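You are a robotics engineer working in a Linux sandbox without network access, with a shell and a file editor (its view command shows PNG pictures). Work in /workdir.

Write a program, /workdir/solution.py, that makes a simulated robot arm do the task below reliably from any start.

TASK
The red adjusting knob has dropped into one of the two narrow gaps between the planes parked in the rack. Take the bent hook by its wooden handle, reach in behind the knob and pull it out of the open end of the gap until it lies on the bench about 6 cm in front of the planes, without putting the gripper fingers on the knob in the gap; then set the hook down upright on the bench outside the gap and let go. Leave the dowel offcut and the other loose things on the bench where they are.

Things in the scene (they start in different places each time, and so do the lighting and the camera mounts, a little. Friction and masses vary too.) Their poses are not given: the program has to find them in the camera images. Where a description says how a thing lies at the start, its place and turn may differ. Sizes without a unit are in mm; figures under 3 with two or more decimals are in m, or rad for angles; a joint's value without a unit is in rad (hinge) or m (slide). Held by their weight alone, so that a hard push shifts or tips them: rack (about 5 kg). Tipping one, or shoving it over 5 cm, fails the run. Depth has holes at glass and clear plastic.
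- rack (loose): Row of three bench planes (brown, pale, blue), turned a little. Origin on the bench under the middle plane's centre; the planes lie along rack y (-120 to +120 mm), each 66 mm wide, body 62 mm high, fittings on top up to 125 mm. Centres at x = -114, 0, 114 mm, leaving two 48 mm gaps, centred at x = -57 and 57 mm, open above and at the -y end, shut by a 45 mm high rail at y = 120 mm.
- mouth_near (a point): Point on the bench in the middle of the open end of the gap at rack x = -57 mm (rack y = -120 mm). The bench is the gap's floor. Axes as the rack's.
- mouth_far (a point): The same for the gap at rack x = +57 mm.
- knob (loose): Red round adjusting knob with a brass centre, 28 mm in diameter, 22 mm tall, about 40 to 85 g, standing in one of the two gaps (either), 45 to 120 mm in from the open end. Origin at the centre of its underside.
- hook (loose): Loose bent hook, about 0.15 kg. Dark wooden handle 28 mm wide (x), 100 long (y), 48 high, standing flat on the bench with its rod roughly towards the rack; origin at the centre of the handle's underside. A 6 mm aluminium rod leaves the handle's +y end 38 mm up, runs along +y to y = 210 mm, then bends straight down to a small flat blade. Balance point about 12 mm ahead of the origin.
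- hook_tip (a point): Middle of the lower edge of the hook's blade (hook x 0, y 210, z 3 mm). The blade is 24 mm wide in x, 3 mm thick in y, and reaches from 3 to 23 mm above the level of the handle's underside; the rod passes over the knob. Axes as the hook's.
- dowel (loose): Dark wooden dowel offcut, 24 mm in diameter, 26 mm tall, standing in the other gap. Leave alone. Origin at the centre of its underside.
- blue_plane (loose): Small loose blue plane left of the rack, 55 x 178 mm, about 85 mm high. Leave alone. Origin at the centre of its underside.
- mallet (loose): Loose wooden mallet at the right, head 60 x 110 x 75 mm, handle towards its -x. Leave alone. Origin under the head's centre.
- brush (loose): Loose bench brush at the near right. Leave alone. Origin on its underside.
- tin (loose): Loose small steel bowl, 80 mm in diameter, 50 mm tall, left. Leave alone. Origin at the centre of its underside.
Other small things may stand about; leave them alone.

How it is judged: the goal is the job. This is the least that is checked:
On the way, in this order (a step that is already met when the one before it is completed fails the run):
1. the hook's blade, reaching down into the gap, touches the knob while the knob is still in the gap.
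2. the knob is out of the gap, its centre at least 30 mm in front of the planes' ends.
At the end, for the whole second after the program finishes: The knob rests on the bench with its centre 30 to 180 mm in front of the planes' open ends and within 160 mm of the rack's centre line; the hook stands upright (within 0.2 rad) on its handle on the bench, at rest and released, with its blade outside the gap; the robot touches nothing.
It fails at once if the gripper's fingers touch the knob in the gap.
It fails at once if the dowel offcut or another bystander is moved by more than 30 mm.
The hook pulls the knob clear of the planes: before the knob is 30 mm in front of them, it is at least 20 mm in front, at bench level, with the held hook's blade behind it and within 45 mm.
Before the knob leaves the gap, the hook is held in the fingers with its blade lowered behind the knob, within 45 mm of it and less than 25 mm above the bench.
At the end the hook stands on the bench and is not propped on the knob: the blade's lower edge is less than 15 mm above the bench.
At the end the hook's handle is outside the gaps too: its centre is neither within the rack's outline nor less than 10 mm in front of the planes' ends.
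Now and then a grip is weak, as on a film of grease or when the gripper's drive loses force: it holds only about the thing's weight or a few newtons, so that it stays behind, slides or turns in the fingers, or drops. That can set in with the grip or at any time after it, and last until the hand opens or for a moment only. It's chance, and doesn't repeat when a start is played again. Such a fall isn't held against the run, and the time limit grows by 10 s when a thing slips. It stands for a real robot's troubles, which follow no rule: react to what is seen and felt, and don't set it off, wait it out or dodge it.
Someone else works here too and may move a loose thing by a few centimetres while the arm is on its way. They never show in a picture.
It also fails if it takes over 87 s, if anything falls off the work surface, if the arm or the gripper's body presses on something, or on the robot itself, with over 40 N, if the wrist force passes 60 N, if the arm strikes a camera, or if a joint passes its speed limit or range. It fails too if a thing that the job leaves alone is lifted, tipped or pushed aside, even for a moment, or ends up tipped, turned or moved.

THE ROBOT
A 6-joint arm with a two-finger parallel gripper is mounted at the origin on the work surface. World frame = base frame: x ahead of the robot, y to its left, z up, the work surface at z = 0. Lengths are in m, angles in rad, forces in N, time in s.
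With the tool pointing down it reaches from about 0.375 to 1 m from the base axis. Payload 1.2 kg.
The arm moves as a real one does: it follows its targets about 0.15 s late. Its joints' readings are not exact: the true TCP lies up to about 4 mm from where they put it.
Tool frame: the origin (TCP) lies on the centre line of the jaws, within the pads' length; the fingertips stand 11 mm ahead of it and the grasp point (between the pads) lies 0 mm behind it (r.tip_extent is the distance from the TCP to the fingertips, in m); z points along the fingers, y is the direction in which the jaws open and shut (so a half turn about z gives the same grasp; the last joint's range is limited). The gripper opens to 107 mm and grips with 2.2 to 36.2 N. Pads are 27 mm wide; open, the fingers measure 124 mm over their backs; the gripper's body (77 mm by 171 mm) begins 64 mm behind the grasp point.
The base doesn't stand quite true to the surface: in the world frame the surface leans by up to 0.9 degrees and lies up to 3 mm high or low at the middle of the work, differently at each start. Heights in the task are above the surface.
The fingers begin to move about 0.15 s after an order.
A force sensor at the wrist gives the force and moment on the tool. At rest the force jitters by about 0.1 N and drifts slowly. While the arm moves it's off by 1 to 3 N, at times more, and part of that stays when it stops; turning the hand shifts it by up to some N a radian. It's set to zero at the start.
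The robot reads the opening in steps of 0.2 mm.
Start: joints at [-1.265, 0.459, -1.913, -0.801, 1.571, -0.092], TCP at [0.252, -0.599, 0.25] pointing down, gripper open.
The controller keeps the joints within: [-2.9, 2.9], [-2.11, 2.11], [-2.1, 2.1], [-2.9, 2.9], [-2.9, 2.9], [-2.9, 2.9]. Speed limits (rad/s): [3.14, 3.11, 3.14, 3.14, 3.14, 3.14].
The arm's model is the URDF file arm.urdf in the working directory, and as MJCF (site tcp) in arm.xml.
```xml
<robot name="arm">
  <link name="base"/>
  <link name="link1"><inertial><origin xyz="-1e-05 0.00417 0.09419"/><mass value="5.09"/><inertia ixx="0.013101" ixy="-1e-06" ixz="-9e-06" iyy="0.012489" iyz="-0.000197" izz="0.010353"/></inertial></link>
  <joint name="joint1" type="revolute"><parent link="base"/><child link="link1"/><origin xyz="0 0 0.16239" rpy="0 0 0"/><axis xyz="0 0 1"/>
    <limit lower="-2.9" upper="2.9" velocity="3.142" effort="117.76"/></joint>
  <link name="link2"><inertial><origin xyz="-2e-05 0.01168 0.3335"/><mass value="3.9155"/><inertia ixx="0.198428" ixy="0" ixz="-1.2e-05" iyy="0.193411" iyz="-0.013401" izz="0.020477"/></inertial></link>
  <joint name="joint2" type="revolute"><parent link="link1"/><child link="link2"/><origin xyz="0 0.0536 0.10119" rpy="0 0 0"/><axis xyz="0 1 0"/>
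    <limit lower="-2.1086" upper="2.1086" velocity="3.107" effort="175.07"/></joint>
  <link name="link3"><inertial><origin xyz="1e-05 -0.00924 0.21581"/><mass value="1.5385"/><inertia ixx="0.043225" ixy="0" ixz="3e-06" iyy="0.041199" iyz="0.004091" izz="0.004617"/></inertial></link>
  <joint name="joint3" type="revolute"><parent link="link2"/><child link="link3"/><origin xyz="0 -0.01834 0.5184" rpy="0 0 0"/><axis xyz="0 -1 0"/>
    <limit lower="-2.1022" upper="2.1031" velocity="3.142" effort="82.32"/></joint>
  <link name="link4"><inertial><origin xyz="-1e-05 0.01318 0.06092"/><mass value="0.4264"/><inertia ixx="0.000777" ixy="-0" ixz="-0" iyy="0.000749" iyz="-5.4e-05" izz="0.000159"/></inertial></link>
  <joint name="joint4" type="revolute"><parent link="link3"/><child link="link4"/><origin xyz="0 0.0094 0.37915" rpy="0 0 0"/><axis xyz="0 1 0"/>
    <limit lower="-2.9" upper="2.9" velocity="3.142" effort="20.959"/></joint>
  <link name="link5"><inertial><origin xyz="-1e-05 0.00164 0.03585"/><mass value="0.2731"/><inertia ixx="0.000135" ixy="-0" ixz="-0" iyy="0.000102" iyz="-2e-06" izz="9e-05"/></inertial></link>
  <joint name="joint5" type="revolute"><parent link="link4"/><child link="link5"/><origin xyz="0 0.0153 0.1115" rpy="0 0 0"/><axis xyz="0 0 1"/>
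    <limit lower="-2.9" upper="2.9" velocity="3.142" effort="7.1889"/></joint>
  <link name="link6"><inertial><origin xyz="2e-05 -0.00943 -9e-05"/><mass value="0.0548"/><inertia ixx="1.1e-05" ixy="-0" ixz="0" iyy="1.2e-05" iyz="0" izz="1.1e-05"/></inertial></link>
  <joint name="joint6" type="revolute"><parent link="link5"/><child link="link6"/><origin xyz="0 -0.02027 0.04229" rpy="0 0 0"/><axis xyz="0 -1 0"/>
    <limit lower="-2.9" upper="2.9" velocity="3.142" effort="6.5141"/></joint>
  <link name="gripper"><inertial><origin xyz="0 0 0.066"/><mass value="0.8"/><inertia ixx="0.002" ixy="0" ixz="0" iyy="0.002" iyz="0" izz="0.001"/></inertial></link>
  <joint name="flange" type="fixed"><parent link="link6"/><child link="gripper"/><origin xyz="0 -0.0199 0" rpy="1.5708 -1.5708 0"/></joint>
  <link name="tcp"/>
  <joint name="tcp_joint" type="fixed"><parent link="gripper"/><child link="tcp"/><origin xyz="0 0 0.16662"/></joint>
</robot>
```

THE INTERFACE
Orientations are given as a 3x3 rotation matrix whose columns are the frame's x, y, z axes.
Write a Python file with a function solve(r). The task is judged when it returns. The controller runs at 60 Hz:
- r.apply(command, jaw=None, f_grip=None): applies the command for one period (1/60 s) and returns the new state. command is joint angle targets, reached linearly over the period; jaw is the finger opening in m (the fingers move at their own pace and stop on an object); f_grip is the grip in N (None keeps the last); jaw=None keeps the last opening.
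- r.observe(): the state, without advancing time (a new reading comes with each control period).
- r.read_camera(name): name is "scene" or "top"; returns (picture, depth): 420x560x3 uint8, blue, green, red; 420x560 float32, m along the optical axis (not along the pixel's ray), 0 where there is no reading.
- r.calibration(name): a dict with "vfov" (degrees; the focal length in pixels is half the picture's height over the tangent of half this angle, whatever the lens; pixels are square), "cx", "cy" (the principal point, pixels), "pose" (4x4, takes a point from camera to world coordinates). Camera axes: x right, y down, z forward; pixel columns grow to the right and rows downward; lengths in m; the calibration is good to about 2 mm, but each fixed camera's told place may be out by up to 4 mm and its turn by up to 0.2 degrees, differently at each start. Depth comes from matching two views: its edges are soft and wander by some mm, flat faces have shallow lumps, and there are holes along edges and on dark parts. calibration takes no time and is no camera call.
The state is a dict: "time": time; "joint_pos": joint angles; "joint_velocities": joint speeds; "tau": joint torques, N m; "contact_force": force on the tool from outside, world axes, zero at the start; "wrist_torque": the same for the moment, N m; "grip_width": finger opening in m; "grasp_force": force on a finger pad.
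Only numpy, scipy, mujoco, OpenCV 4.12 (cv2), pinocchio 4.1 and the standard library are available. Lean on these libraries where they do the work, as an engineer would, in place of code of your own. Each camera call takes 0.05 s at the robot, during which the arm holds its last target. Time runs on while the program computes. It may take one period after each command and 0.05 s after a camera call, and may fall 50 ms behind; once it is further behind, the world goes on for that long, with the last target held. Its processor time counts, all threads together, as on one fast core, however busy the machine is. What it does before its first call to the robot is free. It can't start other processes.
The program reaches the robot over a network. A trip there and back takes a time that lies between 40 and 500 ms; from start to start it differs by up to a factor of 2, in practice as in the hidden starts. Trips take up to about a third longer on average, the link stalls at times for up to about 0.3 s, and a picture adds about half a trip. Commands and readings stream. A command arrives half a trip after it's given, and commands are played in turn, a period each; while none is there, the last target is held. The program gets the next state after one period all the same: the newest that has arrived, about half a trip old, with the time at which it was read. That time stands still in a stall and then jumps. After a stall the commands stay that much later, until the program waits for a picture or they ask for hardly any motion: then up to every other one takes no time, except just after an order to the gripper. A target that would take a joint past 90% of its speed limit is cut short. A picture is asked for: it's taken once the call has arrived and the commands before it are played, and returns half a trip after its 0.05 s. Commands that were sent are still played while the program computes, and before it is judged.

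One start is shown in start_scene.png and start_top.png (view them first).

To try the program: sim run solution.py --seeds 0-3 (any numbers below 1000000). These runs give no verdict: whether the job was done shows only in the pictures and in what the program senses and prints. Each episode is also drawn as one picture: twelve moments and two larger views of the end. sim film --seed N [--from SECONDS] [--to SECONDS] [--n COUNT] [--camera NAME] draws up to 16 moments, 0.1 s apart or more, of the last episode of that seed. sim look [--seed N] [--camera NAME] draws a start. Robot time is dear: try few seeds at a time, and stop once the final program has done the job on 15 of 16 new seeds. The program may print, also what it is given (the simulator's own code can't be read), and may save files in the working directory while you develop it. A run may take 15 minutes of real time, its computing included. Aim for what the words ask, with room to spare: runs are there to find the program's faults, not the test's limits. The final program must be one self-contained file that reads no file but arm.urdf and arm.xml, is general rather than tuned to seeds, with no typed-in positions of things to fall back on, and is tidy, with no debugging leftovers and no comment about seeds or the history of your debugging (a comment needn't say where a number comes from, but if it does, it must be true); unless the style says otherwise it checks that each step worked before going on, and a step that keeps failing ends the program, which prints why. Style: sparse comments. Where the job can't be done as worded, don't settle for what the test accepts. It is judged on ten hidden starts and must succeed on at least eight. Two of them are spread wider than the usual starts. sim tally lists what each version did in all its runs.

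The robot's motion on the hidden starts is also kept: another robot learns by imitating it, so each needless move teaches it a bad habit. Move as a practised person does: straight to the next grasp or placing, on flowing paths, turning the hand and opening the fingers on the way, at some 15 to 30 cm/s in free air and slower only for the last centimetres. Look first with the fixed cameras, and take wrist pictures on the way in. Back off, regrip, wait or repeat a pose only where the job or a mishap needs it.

View /workdir/start_scene.png

View /workdir/start_top.png

```bash
cd /workdir; ls -la; cat arm.xml; sim --help; sim run --help; sim look --help; nproc
```

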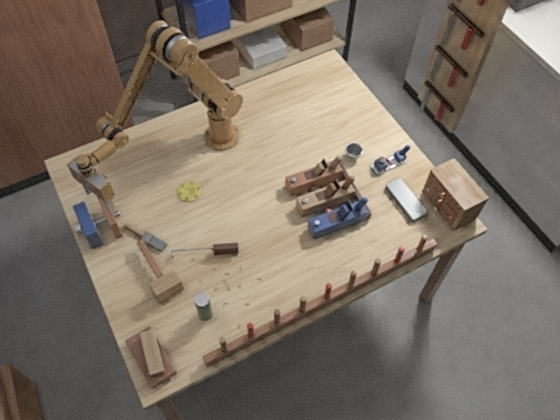

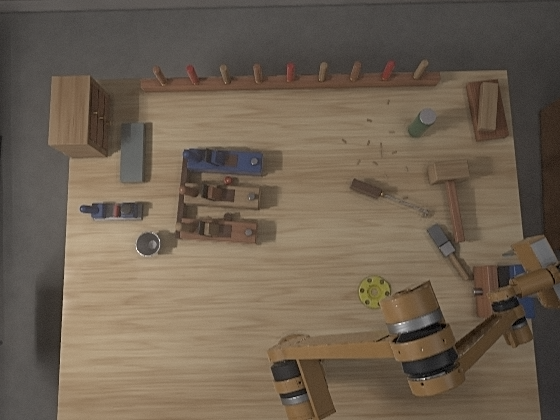

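```text
total 684
drwxr-xr-x  3 agent agent   4096 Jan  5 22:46 .
drwxr-xr-x 23 root  root    4096 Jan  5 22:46 ..
-rw-r--r--  1 agent agent   3038 Jan  1  1970 arm.urdf
-rw-r--r--  1 agent agent   2074 Jan  1  1970 arm.xml
drwxr-xr-x  2 agent agent   4096 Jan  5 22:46 pics
-rw-r--r--  1 agent agent 363523 Jan  1  1970 start_scene.png
-rw-r--r--  1 agent agent 311927 Jan  1  1970 start_top.png
<mujoco model="arm">
  <compiler angle="radian" eulerseq="XYZ"/>
  <worldbody>
    <body name="link1" pos="0 0 0.16239" euler="0 0 0">
      <joint name="joint1" axis="0 0 1" range="-2.9 2.9" armature="2.62"/>
      <inertial pos="-1e-05 0.00417 0.09419" mass="5.09" fullinertia="0.013101 0.012489 0.010353 -1e-06 -9e-06 -0.000197"/>
      <body name="link2" pos="0 0.0536 0.10119" euler="0 0 0">
        <joint name="joint2" axis="0 1 0" range="-2.1086 2.1086" armature="6.61"/>
        <inertial pos="-2e-05 0.01168 0.3335" mass="3.9155" fullinertia="0.198428 0.193411 0.020477 0 -1.2e-05 -0.013401"/>
        <body name="link3" pos="0 -0.01834 0.5184" euler="0 0 0">
          <joint name="joint3" axis="0 -1 0" range="-2.1022 2.1031" armature="0.94"/>
          <inertial pos="1e-05 -0.00924 0.21581" mass="1.5385" fullinertia="0.043225 0.041199 0.004617 0 3e-06 0.004091"/>
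          <body name="link4" pos="0 0.0094 0.37915" euler="0 0 0">
            <joint name="joint4" axis="0 1 0" range="-2.9 2.9" armature="0.122"/>
            <inertial pos="-1e-05 0.01318 0.06092" mass="0.4264" fullinertia="0.000777 0.000749 0.000159 -0 -0 -5.4e-05"/>
            <body name="link5" pos="0 0.0153 0.1115" euler="0 0 0">
              <joint name="joint5" axis="0 0 1" range="-2.9 2.9" armature="0.0224"/>
              <inertial pos="-1e-05 0.00164 0.03585" mass="0.2731" fullinertia="0.000135 0.000102 9e-05 -0 -0 -2e-06"/>
              <body name="link6" pos="0 -0.02027 0.04229" euler="0 0 0">
                <joint name="joint6" axis="0 -1 0" range="-2.9 2.9" armature="0.013"/>
                <inertial pos="2e-05 -0.00943 -9e-05" mass="0.0548" fullinertia="1.1e-05 1.2e-05 1.1e-05 -0 0 0"/>
                <body name="gripper" pos="0 -0.0199 0" euler="1.5708 -1.5708 0">
                  <inertial pos="0 0 0.066" mass="0.8" diaginertia="0.002 0.002 0.001"/>
                  <site name="tcp" pos="0 0 0.16662"/>
                </body>
              </body>
            </body>
          </body>
        </body>
      </body>
    </body>
  </worldbody>
</mujoco>usage: sim [-h] {run,look,film,tally} ...

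positional arguments:
  {run,look,film,tally}

options:
  -h, --help            show this help message and exit
usage: sim run [-h] [--seeds SEEDS] [--film] program

positional arguments:
  program

options:
  -h, --help     show this help message and exit
  --seeds SEEDS
  --film
usage: sim look [-h] [--seed SEED] [--camera CAMERA]

options:
  -h, --help       show this help message and exit
  --seed SEED
  --camera CAMERA
4
```

```bash
cd /workdir; mkdir -p data; cat > cap.py <<'E'
import numpy as np, pickle, time, os
def solve(r):
    d={}
    for n in ('top','scene'):
        t=r.observe()['time']
        d[n]=[r.read_camera(n) for _ in range(2)]
        d[n+'_cal']=r.calibration(n)
        print(n,t,r.observe()['time'])
    d['s']=r.observe()
    k=int(d['top'][0][0].astype(int).sum())
    print(k, d['s'], d['top_cal'],d['scene_cal'], r.tip_extent, dir(r))
    pickle.dump(d,open('data/c_%d.pkl'%k,'wb'))
E
time sim run cap.py --seeds 0-11; ls data pics
```

```text
seed 0: ran (3.06 s)
  peaks (forces smoothed over 0.04 s; joint_speed as a share of its limit): {'wrist_N': 0.02, 'joint_speed': 0.0}
  printed:
    top 0.0 0.7333
    scene 0.7333 1.6333
    67917968 {'time': 1.6333, 'joint_pos': array([-1.26538915,  0.45913456, -1.9128997 , -0.80006003,  1.57078719,
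           -0.0924202 ]), 'joint_velocities': array([ 1.41811241e-03, -9.54550397e-05, -8.82548907e-05,  1.55492468e-03,
            2.76136657e-04, -5.27632072e-04]), 'tau': array([-7.52179229e-02, -2.06372734e+01,  9.03295890e+00, -1.95018134e+00,
            1.53493557e-03,  1.78223773e-04]), 'contact_force': array([-0.04710831, -0.09822643,  0.09035867]), 'wrist_torque': array([-0.00363337, -0.00380621,  0.00631064]), 'grasp_force': 0.0, 'grip_width': 0.106817} {'vfov': 48.49696502277216, 'cx': 284.5131196845864, 'cy': 208.9543270516753, 'pose': array([[-0.00590629, -0.99063359,  0.13641925,  0.2649691 ],
           [-0.99995729,  0.00682079,  0.00623712,  0.00623067],
           [-0.00710919, -0.13637658, -0.99063156,  1.49110868],
           [ 0.        ,  0.        ,  0.        ,  1.        ]])} {'vfov': 40.56144359547738, 'cx': 274.17444757616244, 'cy': 209.63933235381623, 'pose': array([[ 0.48312405,  0.73995272, -0.46803967,  1.54798976],
           [ 0.87550197, -0.40256834,  0.26727333, -0.59285271],
           [ 0.00935168, -0.53889583, -0.84232051,  2.01156529],
           [ 0.        ,  0.        ,  0.        ,  1.        ]])} 0.011 ['PlanningError', '__class__', '__delattr__', '__dict__', '__dir__', '__doc__', '__eq__', '__format__', '__ge__', '__getattribute__', '__getstate__', '__gt__', '__hash__', '__init__', '__init_subclass__', '__le__', '__lt__', '__module__', '__ne__', '__new__', '__reduce__', '__reduce_ex__', '__repr__', '__setattr__', '__sizeof__', '__str__', '__subclasshook__', '__weakref__', 'apply', 'calibration', 'observe', 'read_camera', 'tip_extent']
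seed 1: ran (3.58 s)
  peaks (forces smoothed over 0.04 s; joint_speed as a share of its limit): {'wrist_N': 0.02, 'joint_speed': 0.0}
  printed:
    top 0.0 0.975
    scene 0.975 2.1083
    66592514 {'time': 2.1083, 'joint_pos': array([-1.26538863,  0.45849171, -1.9132895 , -0.80002224,  1.57079513,
           -0.09239378]), 'joint_velocities': array([ 4.44371082e-04, -1.15689016e-04,  6.30097378e-04, -5.69304783e-04,
            1.12308007e-03, -5.57508183e-05]), 'tau': array([ 2.44675750e-01, -2.30544166e+01,  8.23049169e+00, -1.94931884e+00,
            1.63518518e-02,  5.38052117e-03]), 'contact_force': array([-0.03241737,  0.20174062, -0.0734119 ]), 'wrist_torque': array([-0.01272639,  0.00039011, -0.00021773]), 'grasp_force': 0.0, 'grip_width': 0.106817} {'vfov': 48.49696502277216, 'cx': 284.5131196845864, 'cy': 208.9543270516753, 'pose': array([[-2.00975895e-02, -9.91185342e-01,  1.30949246e-01,
             2.68341463e-01],
           [-9.99795633e-01,  2.02108205e-02, -4.64402841e-04,
             2.97413465e-02],
           [-2.18628241e-03, -1.30931817e-01, -9.91388965e-01,
             1.51349594e+00],
           [ 0.00000000e+00,  0.00000000e+00,  0.00000000e+00,
             1.00000000e+00]])} {'vfov': 40.56144359547738, 'cx': 274.17444757616244, 'cy': 209.63933235381623, 'pose': array([[ 4.97224395e-01,  7.21982624e-01, -4.81153813e-01,
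             1.57386905e+00],
           [ 8.67621041e-01, -4.14575652e-01,  2.74519140e-01,
            -5.96414256e-01],
           [-1.27660652e-03, -5.53956785e-01, -8.32544444e-01,
             1.96449128e+00],
           [ 0.00000000e+00,  0.00000000e+00,  0.00000000e+00,
             1.00000000e+00]])} 0.011 ['PlanningError', '__class__', '__delattr__', '__dict__', '__dir__', '__doc__', '__eq__', '__format__', '__ge__', '__getattribute__', '__getstate__', '__gt__', '__hash__', '__init__', '__init_subclass__', '__le__', '__lt__', '__module__', '__ne__', '__new__', '__reduce__', '__reduce_ex__', '__repr__', '__setattr__', '__sizeof__', '__str__', '__subclasshook__', '__weakref__', 'apply', 'calibration', 'observe', 'read_camera', 'tip_extent']
seed 2: ran (3.27 s)
  peaks (forces smoothed over 0.04 s; joint_speed as a share of its limit): {'wrist_N': 0.02, 'joint_speed': 0.0}
  printed:
    top 0.0 0.8333
    scene 0.8333 1.825
    66666172 {'time': 1.825, 'joint_pos': array([-1.26540135,  0.45850659, -1.91330706, -0.80004804,  1.57079006,
           -0.09239133]), 'joint_velocities': array([ 1.15154708e-05, -3.55134474e-04, -4.21170743e-04, -1.25096456e-03,
           -3.19954423e-04,  1.11770576e-04]), 'tau': array([-1.53499801e-01, -2.29478063e+01,  8.28382018e+00, -1.93977562e+00,
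            1.25137028e-02, -7.02388391e-03]), 'contact_force': array([-0.09234402, -0.00091467,  0.12039007]), 'wrist_torque': array([-0.00450254, -0.00469205,  0.00937544]), 'grasp_force': 0.0, 'grip_width': 0.106817} {'vfov': 48.49696502277216, 'cx': 284.5131196845864, 'cy': 208.9543270516753, 'pose': array([[ 0.01478705, -0.98968318,  0.14250804,  0.25523021],
           [-0.99982385, -0.01628272, -0.00933477,  0.03065542],
           [ 0.01155889, -0.14234491, -0.98974962,  1.51321863],
           [ 0.        ,  0.        ,  0.        ,  1.        ]])} {'vfov': 40.56144359547738, 'cx': 274.17444757616244, 'cy': 209.63933235381623, 'pose': array([[ 4.91241847e-01,  7.34532321e-01, -4.68127886e-01,
             1.56212262e+00],
           [ 8.71021187e-01, -4.15423364e-01,  2.62193671e-01,
            -5.92308971e-01],
           [-1.88153571e-03, -5.36549810e-01, -8.43866554e-01,
             1.99801395e+00],
           [ 0.00000000e+00,  0.00000000e+00,  0.00000000e+00,
             1.00000000e+00]])} 0.011 ['PlanningError', '__class__', '__delattr__', '__dict__', '__dir__', '__doc__', '__eq__', '__format__', '__ge__', '__getattribute__', '__getstate__', '__gt__', '__hash__', '__init__', '__init_subclass__', '__le__', '__lt__', '__module__', '__ne__', '__new__', '__reduce__', '__reduce_ex__', '__repr__', '__setattr__', '__sizeof__', '__str__', '__subclasshook__', '__weakref__', 'apply', 'calibration', 'observe', 'read_camera', 'tip_extent']
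seed 3: ran (3.28 s)
  peaks (forces smoothed over 0.04 s; joint_speed as a share of its limit): {'wrist_N': 0.03, 'joint_speed': 0.0}
  printed:
    top 0.0 0.8417
    scene 0.8417 1.825
    65207257 {'time': 1.825, 'joint_pos': array([-1.26538202,  0.45850147, -1.91326654, -0.80006012,  1.57081805,
           -0.09240124]), 'joint_velocities': array([-6.58742086e-04, -5.56654211e-04, -1.03021044e-03, -2.97060409e-05,
           -1.59399561e-04, -1.12642181e-04]), 'tau': array([-3.21703353e-01, -2.31270275e+01,  8.21432269e+00, -1.95870706e+00,
           -7.28517486e-03,  7.36824195e-03]), 'contact_force': array([-0.01115438,  0.01121944, -0.02450023]), 'wrist_torque': array([ 0.00873932,  0.00160692, -0.00440926]), 'grasp_force': 0.0, 'grip_width': 0.106817} {'vfov': 48.49696502277216, 'cx': 284.5131196845864, 'cy': 208.9543270516753, 'pose': array([[ 0.02331521, -0.99107891,  0.1312212 ,  0.24996   ],
           [-0.99968239, -0.02185645,  0.01254625,  0.02295298],
           [-0.00956629, -0.13147204, -0.99127372,  1.51025936],
           [ 0.        ,  0.        ,  0.        ,  1.        ]])} {'vfov': 40.56144359547738, 'cx': 274.17444757616244, 'cy': 209.63933235381623, 'pose': array([[ 0.48526852,  0.74565498, -0.45663235,  1.5360579 ],
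           [ 0.87433554, -0.40952154,  0.26044091, -0.59606045],
           [ 0.00719828, -0.52563367, -0.85068057,  2.0144135 ],
           [ 0.        ,  0.        ,  0.        ,  1.        ]])} 0.011 ['PlanningError', '__class__', '__delattr__', '__dict__', '__dir__', '__doc__', '__eq__', '__format__', '__ge__', '__getattribute__', '__getstate__', '__gt__', '__hash__', '__init__', '__init_subclass__', '__le__', '__lt__', '__module__', '__ne__', '__new__', '__reduce__', '__reduce_ex__', '__repr__', '__setattr__', '__sizeof__', '__str__', '__subclasshook__', '__weakref__', 'apply', 'calibration', 'observe', 'read_camera', 'tip_extent']
seed 4: ran (3.62 s)
  peaks (forces smoothed over 0.04 s; joint_speed as a share of its limit): {'wrist_N': 0.02, 'joint_speed': 0.0}
  printed:
    top 0.0 0.9667
    scene 0.9667 2.1417
    66118680 {'time': 2.1417, 'joint_pos': array([-1.26538048,  0.45911072, -1.91288401, -0.8000303 ,  1.57081092,
           -0.09241426]), 'joint_velocities': array([ 6.62050513e-05, -9.01055149e-04,  1.00532462e-03, -4.40140586e-04,
            2.05123970e-04,  2.91699563e-05]), 'tau': array([ 1.96920692e-01, -2.07692400e+01,  8.96142052e+00, -1.94974089e+00,
           -2.78698699e-03, -1.01765750e-02]), 'contact_force': array([-0.04762926,  0.19559144, -0.09056061]), 'wrist_torque': array([-8.66891580e-05, -1.40677144e-03,  1.36577087e-03]), 'grasp_force': 0.0, 'grip_width': 0.106817} {'vfov': 48.49696502277216, 'cx': 284.5131196845864, 'cy': 208.9543270516753, 'pose': array([[ 0.01317255, -0.99057376,  0.13634558,  0.26357534],
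           [-0.99988434, -0.01201242,  0.00932807,  0.01970207],
           [-0.00760231, -0.13645269, -0.99061742,  1.52019981],
           [ 0.        ,  0.        ,  0.        ,  1.        ]])} {'vfov': 40.56144359547738, 'cx': 274.17444757616244, 'cy': 209.63933235381623, 'pose': array([[ 0.4841277 ,  0.72674085, -0.487307  ,  1.58137262],
           [ 0.87490909, -0.40996863,  0.257798  , -0.55640623],
           [-0.01242824, -0.55115648, -0.83430934,  1.99580783],
           [ 0.        ,  0.        ,  0.        ,  1.        ]])} 0.011 ['PlanningError', '__class__', '__delattr__', '__dict__', '__dir__', '__doc__', '__eq__', '__format__', '__ge__', '__getattribute__', '__getstate__', '__gt__', '__hash__', '__init__', '__init_subclass__', '__le__', '__lt__', '__module__', '__ne__', '__new__', '__reduce__', '__reduce_ex__', '__repr__', '__setattr__', '__sizeof__', '__str__', '__subclasshook__', '__weakref__', 'apply', 'calibration', 'observe', 'read_camera', 'tip_extent']
seed 5: ran (3.03 s)
  peaks (forces smoothed over 0.04 s; joint_speed as a share of its limit): {'wrist_N': 0.03, 'joint_speed': 0.0}
  printed:
    top 0.0 0.7417
    scene 0.7417 1.6
    68636165 {'time': 1.6, 'joint_pos': array([-1.26540468,  0.45853331, -1.91292623, -0.80003791,  1.57079052,
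           -0.09239849]), 'joint_velocities': array([-3.89542090e-04, -4.13541528e-05, -2.84583879e-04,  1.32647646e-03,
           -4.88585513e-04,  1.19684844e-04]), 'tau': array([-1.17898467e-01, -2.28922100e+01,  9.06549110e+00, -1.95327553e+00,
           -9.36570984e-03, -4.45650248e-04]), 'contact_force': array([-0.12420599, -0.10475267,  0.09341457]), 'wrist_torque': array([-0.00282519,  0.00662758,  0.00534658]), 'grasp_force': 0.0, 'grip_width': 0.106817} {'vfov': 48.49696502277216, 'cx': 284.5131196845864, 'cy': 208.9543270516753, 'pose': array([[-1.47773214e-02, -9.91065931e-01,  1.32551689e-01,
             2.58881804e-01],
           [-9.99890797e-01,  1.46676818e-02, -1.80358290e-03,
             2.16314969e-02],
           [-1.56756430e-04, -1.32563866e-01, -9.91174453e-01,
             1.50174147e+00],
           [ 0.00000000e+00,  0.00000000e+00,  0.00000000e+00,
             1.00000000e+00]])} {'vfov': 40.56144359547738, 'cx': 274.17444757616244, 'cy': 209.63933235381623, 'pose': array([[ 0.47654055,  0.74485057, -0.46701898,  1.55338894],
           [ 0.87887947, -0.39037967,  0.27417984, -0.61524158],
           [ 0.0219083 , -0.54111121, -0.84066562,  1.99169507],
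           [ 0.        ,  0.        ,  0.        ,  1.        ]])} 0.011 ['PlanningError', '__class__', '__delattr__', '__dict__', '__dir__', '__doc__', '__eq__', '__format__', '__ge__', '__getattribute__', '__getstate__', '__gt__', '__hash__', '__init__', '__init_subclass__', '__le__', '__lt__', '__module__', '__ne__', '__new__', '__reduce__', '__reduce_ex__', '__repr__', '__setattr__', '__sizeof__', '__str__', '__subclasshook__', '__weakref__', 'apply', 'calibration', 'observe', 'read_camera', 'tip_extent']
seed 6: ran (2.96 s)
  peaks (forces smoothed over 0.04 s; joint_speed as a share of its limit): {'wrist_N': 0.02, 'joint_speed': 0.0}
  printed:
    top 0.0 0.7083
    scene 0.7083 1.5333
    69941544 {'time': 1.5333, 'joint_pos': array([-1.26540366,  0.45850701, -1.91290301, -0.80003895,  1.57075438,
           -0.09242525]), 'joint_velocities': array([-2.25247490e-04,  7.97089279e-04,  9.90038760e-05, -1.51439203e-03,
            2.55783851e-04, -4.32226680e-04]), 'tau': array([ 1.70607141e-01, -2.29995212e+01,  9.00466500e+00, -1.96592769e+00,
            3.78597417e-03,  9.33927023e-03]), 'contact_force': array([-0.06723253, -0.03381177,  0.06786569]), 'wrist_torque': array([ 0.01494972, -0.00376528,  0.00566272]), 'grasp_force': 0.0, 'grip_width': 0.106817} {'vfov': 48.49696502277216, 'cx': 284.5131196845864, 'cy': 208.9543270516753, 'pose': array([[ 1.19044905e-02, -9.93522237e-01,  1.13012598e-01,
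             3.02609785e-01],
           [-9.99929133e-01, -1.18158796e-02,  1.45388851e-03,
             1.05684037e-02],
           [-1.09127307e-04, -1.13021897e-01, -9.93592491e-01,
             1.50758800e+00],
           [ 0.00000000e+00,  0.00000000e+00,  0.00000000e+00,
             1.00000000e+00]])} {'vfov': 40.56144359547738, 'cx': 274.17444757616244, 'cy': 209.63933235381623, 'pose': array([[ 4.91736926e-01,  7.29270607e-01, -4.75772190e-01,
             1.57004423e+00],
           [ 8.70743054e-01, -4.12565677e-01,  2.67574469e-01,
            -5.88740494e-01],
           [-1.15308026e-03, -5.45851576e-01, -8.37881094e-01,
             1.99615206e+00],
           [ 0.00000000e+00,  0.00000000e+00,  0.00000000e+00,
             1.00000000e+00]])} 0.011 ['PlanningError', '__class__', '__delattr__', '__dict__', '__dir__', '__doc__', '__eq__', '__format__', '__ge__', '__getattribute__', '__getstate__', '__gt__', '__hash__', '__init__', '__init_subclass__', '__le__', '__lt__', '__module__', '__ne__', '__new__', '__reduce__', '__reduce_ex__', '__repr__', '__setattr__', '__sizeof__', '__str__', '__subclasshook__', '__weakref__', 'apply', 'calibration', 'observe', 'read_camera', 'tip_extent']
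seed 7: ran (4.15 s)
  peaks (forces smoothed over 0.04 s; joint_speed as a share of its limit): {'wrist_N': 0.03, 'joint_speed': 0.0}
  printed:
    top 0.0 1.2
    scene 1.2 2.625
    67495860 {'time': 2.625, 'joint_pos': array([-1.26539832,  0.4584917 , -1.91329367, -0.80005819,  1.57079551,
           -0.09239722]), 'joint_velocities': array([-5.59219452e-05,  6.82831473e-04,  5.36939251e-04,  1.63647365e-03,
           -8.44903961e-04,  4.34401605e-04]), 'tau': array([-2.45927177e-01, -2.29357358e+01,  8.28931902e+00, -1.94800041e+00,
           -5.66855278e-03,  8.07714765e-03]), 'contact_force': array([ 0.03543867,  0.144051  , -0.00628529]), 'wrist_torque': array([0.00145065, 0.00388565, 0.00411492]), 'grasp_force': 0.0, 'grip_width': 0.106817} {'vfov': 48.49696502277216, 'cx': 284.5131196845864, 'cy': 208.9543270516753, 'pose': array([[ 0.02881852, -0.98791175,  0.15231502,  0.23634804],
           [-0.99936924, -0.02531246,  0.02490798,  0.0019244 ],
           [-0.02075142, -0.15293675, -0.98801808,  1.49434437],
           [ 0.        ,  0.        ,  0.        ,  1.        ]])} {'vfov': 40.56144359547738, 'cx': 274.17444757616244, 'cy': 209.63933235381623, 'pose': array([[ 5.13797993e-01,  7.22699467e-01, -4.62295472e-01,
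             1.52834662e+00],
           [ 8.57909136e-01, -4.34000511e-01,  2.75019035e-01,
            -6.18949936e-01],
           [-1.88036118e-03, -5.37911737e-01, -8.42999067e-01,
             1.97775472e+00],
           [ 0.00000000e+00,  0.00000000e+00,  0.00000000e+00,
             1.00000000e+00]])} 0.011 ['PlanningError', '__class__', '__delattr__', '__dict__', '__dir__', '__doc__', '__eq__', '__format__', '__ge__', '__getattribute__', '__getstate__', '__gt__', '__hash__', '__init__', '__init_subclass__', '__le__', '__lt__', '__module__', '__ne__', '__new__', '__reduce__', '__reduce_ex__', '__repr__', '__setattr__', '__sizeof__', '__str__', '__subclasshook__', '__weakref__', 'apply', 'calibration', 'observe', 'read_camera', 'tip_extent']
seed 8: ran (4.14 s)
  peaks (forces smoothed over 0.04 s; joint_speed as a share of its limit): {'wrist_N': 0.02, 'joint_speed': 0.0}
  printed:
    top 0.0 1.1167
    scene 1.1167 2.6417
    66978231 {'time': 2.6417, 'joint_pos': array([-1.26538435,  0.45850195, -1.91290657, -0.80004939,  1.5708028 ,
           -0.09238598]), 'joint_velocities': array([-0.00080911, -0.00039936, -0.00094447,  0.00098183,  0.00035796,
            0.00017633]), 'tau': array([ 1.10017617e-01, -2.31055821e+01,  8.97190178e+00, -1.95435858e+00,
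            1.08113655e-02, -7.81979034e-03]), 'contact_force': array([ 0.01124543,  0.06440128, -0.01407243]), 'wrist_torque': array([0.00610405, 0.00019465, 0.00044204]), 'grasp_force': 0.0, 'grip_width': 0.106817} {'vfov': 48.49696502277216, 'cx': 284.5131196845864, 'cy': 208.9543270516753, 'pose': array([[ 0.02365183, -0.99272681,  0.11804269,  0.2883686 ],
           [-0.99944816, -0.02623464, -0.02037442,  0.04044755],
           [ 0.02332304, -0.11749565, -0.99279948,  1.50598679],
           [ 0.        ,  0.        ,  0.        ,  1.        ]])} {'vfov': 40.56144359547738, 'cx': 274.17444757616244, 'cy': 209.63933235381623, 'pose': array([[ 0.47694533,  0.72904521, -0.49093404,  1.58990852],
           [ 0.87884147, -0.40362791,  0.25440555, -0.57555322],
           [-0.01268153, -0.55279074, -0.83322361,  1.97087212],
           [ 0.        ,  0.        ,  0.        ,  1.        ]])} 0.011 ['PlanningError', '__class__', '__delattr__', '__dict__', '__dir__', '__doc__', '__eq__', '__format__', '__ge__', '__getattribute__', '__getstate__', '__gt__', '__hash__', '__init__', '__init_subclass__', '__le__', '__lt__', '__module__', '__ne__', '__new__', '__reduce__', '__reduce_ex__', '__repr__', '__setattr__', '__sizeof__', '__str__', '__subclasshook__', '__weakref__', 'apply', 'calibration', 'observe', 'read_camera', 'tip_extent']
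seed 9: ran (3.28 s)
  peaks (forces smoothed over 0.04 s; joint_speed as a share of its limit): {'wrist_N': 0.02, 'joint_speed': 0.0}
  printed:
    top 0.0 0.85
    scene 0.85 1.825
    66785860 {'time': 1.825, 'joint_pos': array([-1.26539288,  0.45849782, -1.91289389, -0.80003109,  1.57078037,
           -0.09240154]), 'joint_velocities': array([-0.00024989,  0.00011345, -0.00072571, -0.00114405,  0.00088814,
            0.00059588]), 'tau': array([ 2.44193233e-01, -2.31414849e+01,  8.96609853e+00, -1.94649091e+00,
            1.44119550e-02,  1.33002723e-03]), 'contact_force': array([-0.22285219,  0.08056871, -0.02884648]), 'wrist_torque': array([ 0.00828276, -0.00558216, -0.00250337]), 'grasp_force': 0.0, 'grip_width': 0.106817} {'vfov': 48.49696502277216, 'cx': 284.5131196845864, 'cy': 208.9543270516753, 'pose': array([[-0.02614971, -0.99075892,  0.13309001,  0.27289551],
           [-0.99964237,  0.02517112, -0.00903038,  0.03545739],
           [ 0.0055969 , -0.13327855, -0.99106281,  1.51602673],
           [ 0.        ,  0.        ,  0.        ,  1.        ]])} {'vfov': 40.56144359547738, 'cx': 274.17444757616244, 'cy': 209.63933235381623, 'pose': array([[ 0.48721764,  0.73067028, -0.47826762,  1.57622594],
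           [ 0.87326441, -0.41097786,  0.2617374 , -0.5594666 ],
           [-0.00531366, -0.54517717, -0.83830401,  1.97918334],
           [ 0.        ,  0.        ,  0.        ,  1.        ]])} 0.011 ['PlanningError', '__class__', '__delattr__', '__dict__', '__dir__', '__doc__', '__eq__', '__format__', '__ge__', '__getattribute__', '__getstate__', '__gt__', '__hash__', '__init__', '__init_subclass__', '__le__', '__lt__', '__module__', '__ne__', '__new__', '__reduce__', '__reduce_ex__', '__repr__', '__setattr__', '__sizeof__', '__str__', '__subclasshook__', '__weakref__', 'apply', 'calibration', 'observe', 'read_camera', 'tip_extent']
seed 10: ran (3.18 s)
  peaks (forces smoothed over 0.04 s; joint_speed as a share of its limit): {'wrist_N': 0.02, 'joint_speed': 0.0}
  printed:
    top 0.0 0.7917
    scene 0.7917 1.7417
    67091852 {'time': 1.7417, 'joint_pos': array([-1.26540531,  0.45850206, -1.91329068, -0.80004472,  1.57077145,
           -0.09237534]), 'joint_velocities': array([ 0.00018872,  0.00080729,  0.00080999, -0.00053454, -0.00019325,
            0.00084593]), 'tau': array([ 1.59876020e-01, -2.29496570e+01,  8.28800333e+00, -1.95905509e+00,
            7.34495403e-03,  4.52349020e-03]), 'contact_force': array([ 0.20984113,  0.01040275, -0.05382162]), 'wrist_torque': array([ 0.00272414, -0.0086176 ,  0.01563639]), 'grasp_force': 0.0, 'grip_width': 0.106817} {'vfov': 48.49696502277216, 'cx': 284.5131196845864, 'cy': 208.9543270516753, 'pose': array([[ 2.47951034e-02, -9.95115851e-01,  9.55491812e-02,
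             3.00694378e-01],
           [-9.99689914e-01, -2.49012062e-02,  8.19444098e-05,
             1.19644943e-02],
           [ 2.29774568e-03, -9.55215845e-02, -9.95424707e-01,
             1.52417508e+00],
           [ 0.00000000e+00,  0.00000000e+00,  0.00000000e+00,
             1.00000000e+00]])} {'vfov': 40.56144359547738, 'cx': 274.17444757616244, 'cy': 209.63933235381623, 'pose': array([[ 0.49368251,  0.73372219, -0.46682901,  1.57094935],
           [ 0.86963929, -0.41512881,  0.26719953, -0.58427792],
           [ 0.00225605, -0.53788458, -0.84301547,  1.98578076],
           [ 0.        ,  0.        ,  0.        ,  1.        ]])} 0.011 ['PlanningError', '__class__', '__delattr__', '__dict__', '__dir__', '__doc__', '__eq__', '__format__', '__ge__', '__getattribute__', '__getstate__', '__gt__', '__hash__', '__init__', '__init_subclass__', '__le__', '__lt__', '__module__', '__ne__', '__new__', '__reduce__', '__reduce_ex__', '__repr__', '__setattr__', '__sizeof__', '__str__', '__subclasshook__', '__weakref__', 'apply', 'calibration', 'observe', 'read_camera', 'tip_extent']
seed 11: ran (3.61 s)
  peaks (forces smoothed over 0.04 s; joint_speed as a share of its limit): {'wrist_N': 0.03, 'joint_speed': 0.0}
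  printed:
    top 0.0 0.9833
    scene 0.9833 2.1333
    67601445 {'time': 2.1333, 'joint_pos': array([-1.26540441,  0.4591032 , -1.91290921, -0.80003242,  1.5708136 ,
           -0.0923863 ]), 'joint_velocities': array([-9.63127057e-04, -8.26308426e-04,  1.50741221e-05,  1.04554232e-03,
           -6.72462835e-04, -1.10347190e-03]), 'tau': array([-5.82017800e-02, -2.08954429e+01,  8.92047372e+00, -1.94470035e+00,
            6.69852609e-03,  9.72853103e-03]), 'contact_force': array([-0.11906552, -0.08506519,  0.18446463]), 'wrist_torque': array([-0.00400553, -0.00500695,  0.00133431]), 'grasp_force': 0.0, 'grip_width': 0.106817} {'vfov': 48.49696502277216, 'cx': 284.5131196845864, 'cy': 208.9543270516753, 'pose': array([[-0.00634467, -0.98972785,  0.1428234 ,  0.24770998],
           [-0.99995853,  0.00721263,  0.00556028,  0.0285221 ],
           [-0.00653329, -0.1427822 , -0.98973257,  1.51699923],
           [ 0.        ,  0.        ,  0.        ,  1.        ]])} {'vfov': 40.56144359547738, 'cx': 274.17444757616244, 'cy': 209.63933235381623, 'pose': array([[ 4.70735894e-01,  7.48073962e-01, -4.67753209e-01,
             1.53086887e+00],
           [ 8.82272440e-01, -4.00183791e-01,  2.47887626e-01,
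            -5.50289025e-01],
           [-1.74897407e-03, -5.29375368e-01, -8.48385915e-01,
             2.00730299e+00],
           [ 0.00000000e+00,  0.00000000e+00,  0.00000000e+00,
             1.00000000e+00]])} 0.011 ['PlanningError', '__class__', '__delattr__', '__dict__', '__dir__', '__doc__', '__eq__', '__format__', '__ge__', '__getattribute__', '__getstate__', '__gt__', '__hash__', '__init__', '__init_subclass__', '__le__', '__lt__', '__module__', '__ne__', '__new__', '__reduce__', '__reduce_ex__', '__repr__', '__setattr__', '__sizeof__', '__str__', '__subclasshook__', '__weakref__', 'apply', 'calibration', 'observe', 'read_camera', 'tip_extent']
12 run
data:
c_65207257.pkl
c_66118680.pkl
c_66592514.pkl
c_66666172.pkl
c_66785860.pkl
c_66978231.pkl
c_67091852.pkl
c_67495860.pkl
c_67601445.pkl
c_67917968.pkl
c_68636165.pkl
c_69941544.pkl

pics:

real	0m9.961s
user	0m0.026s
sys	0m0.000s
```

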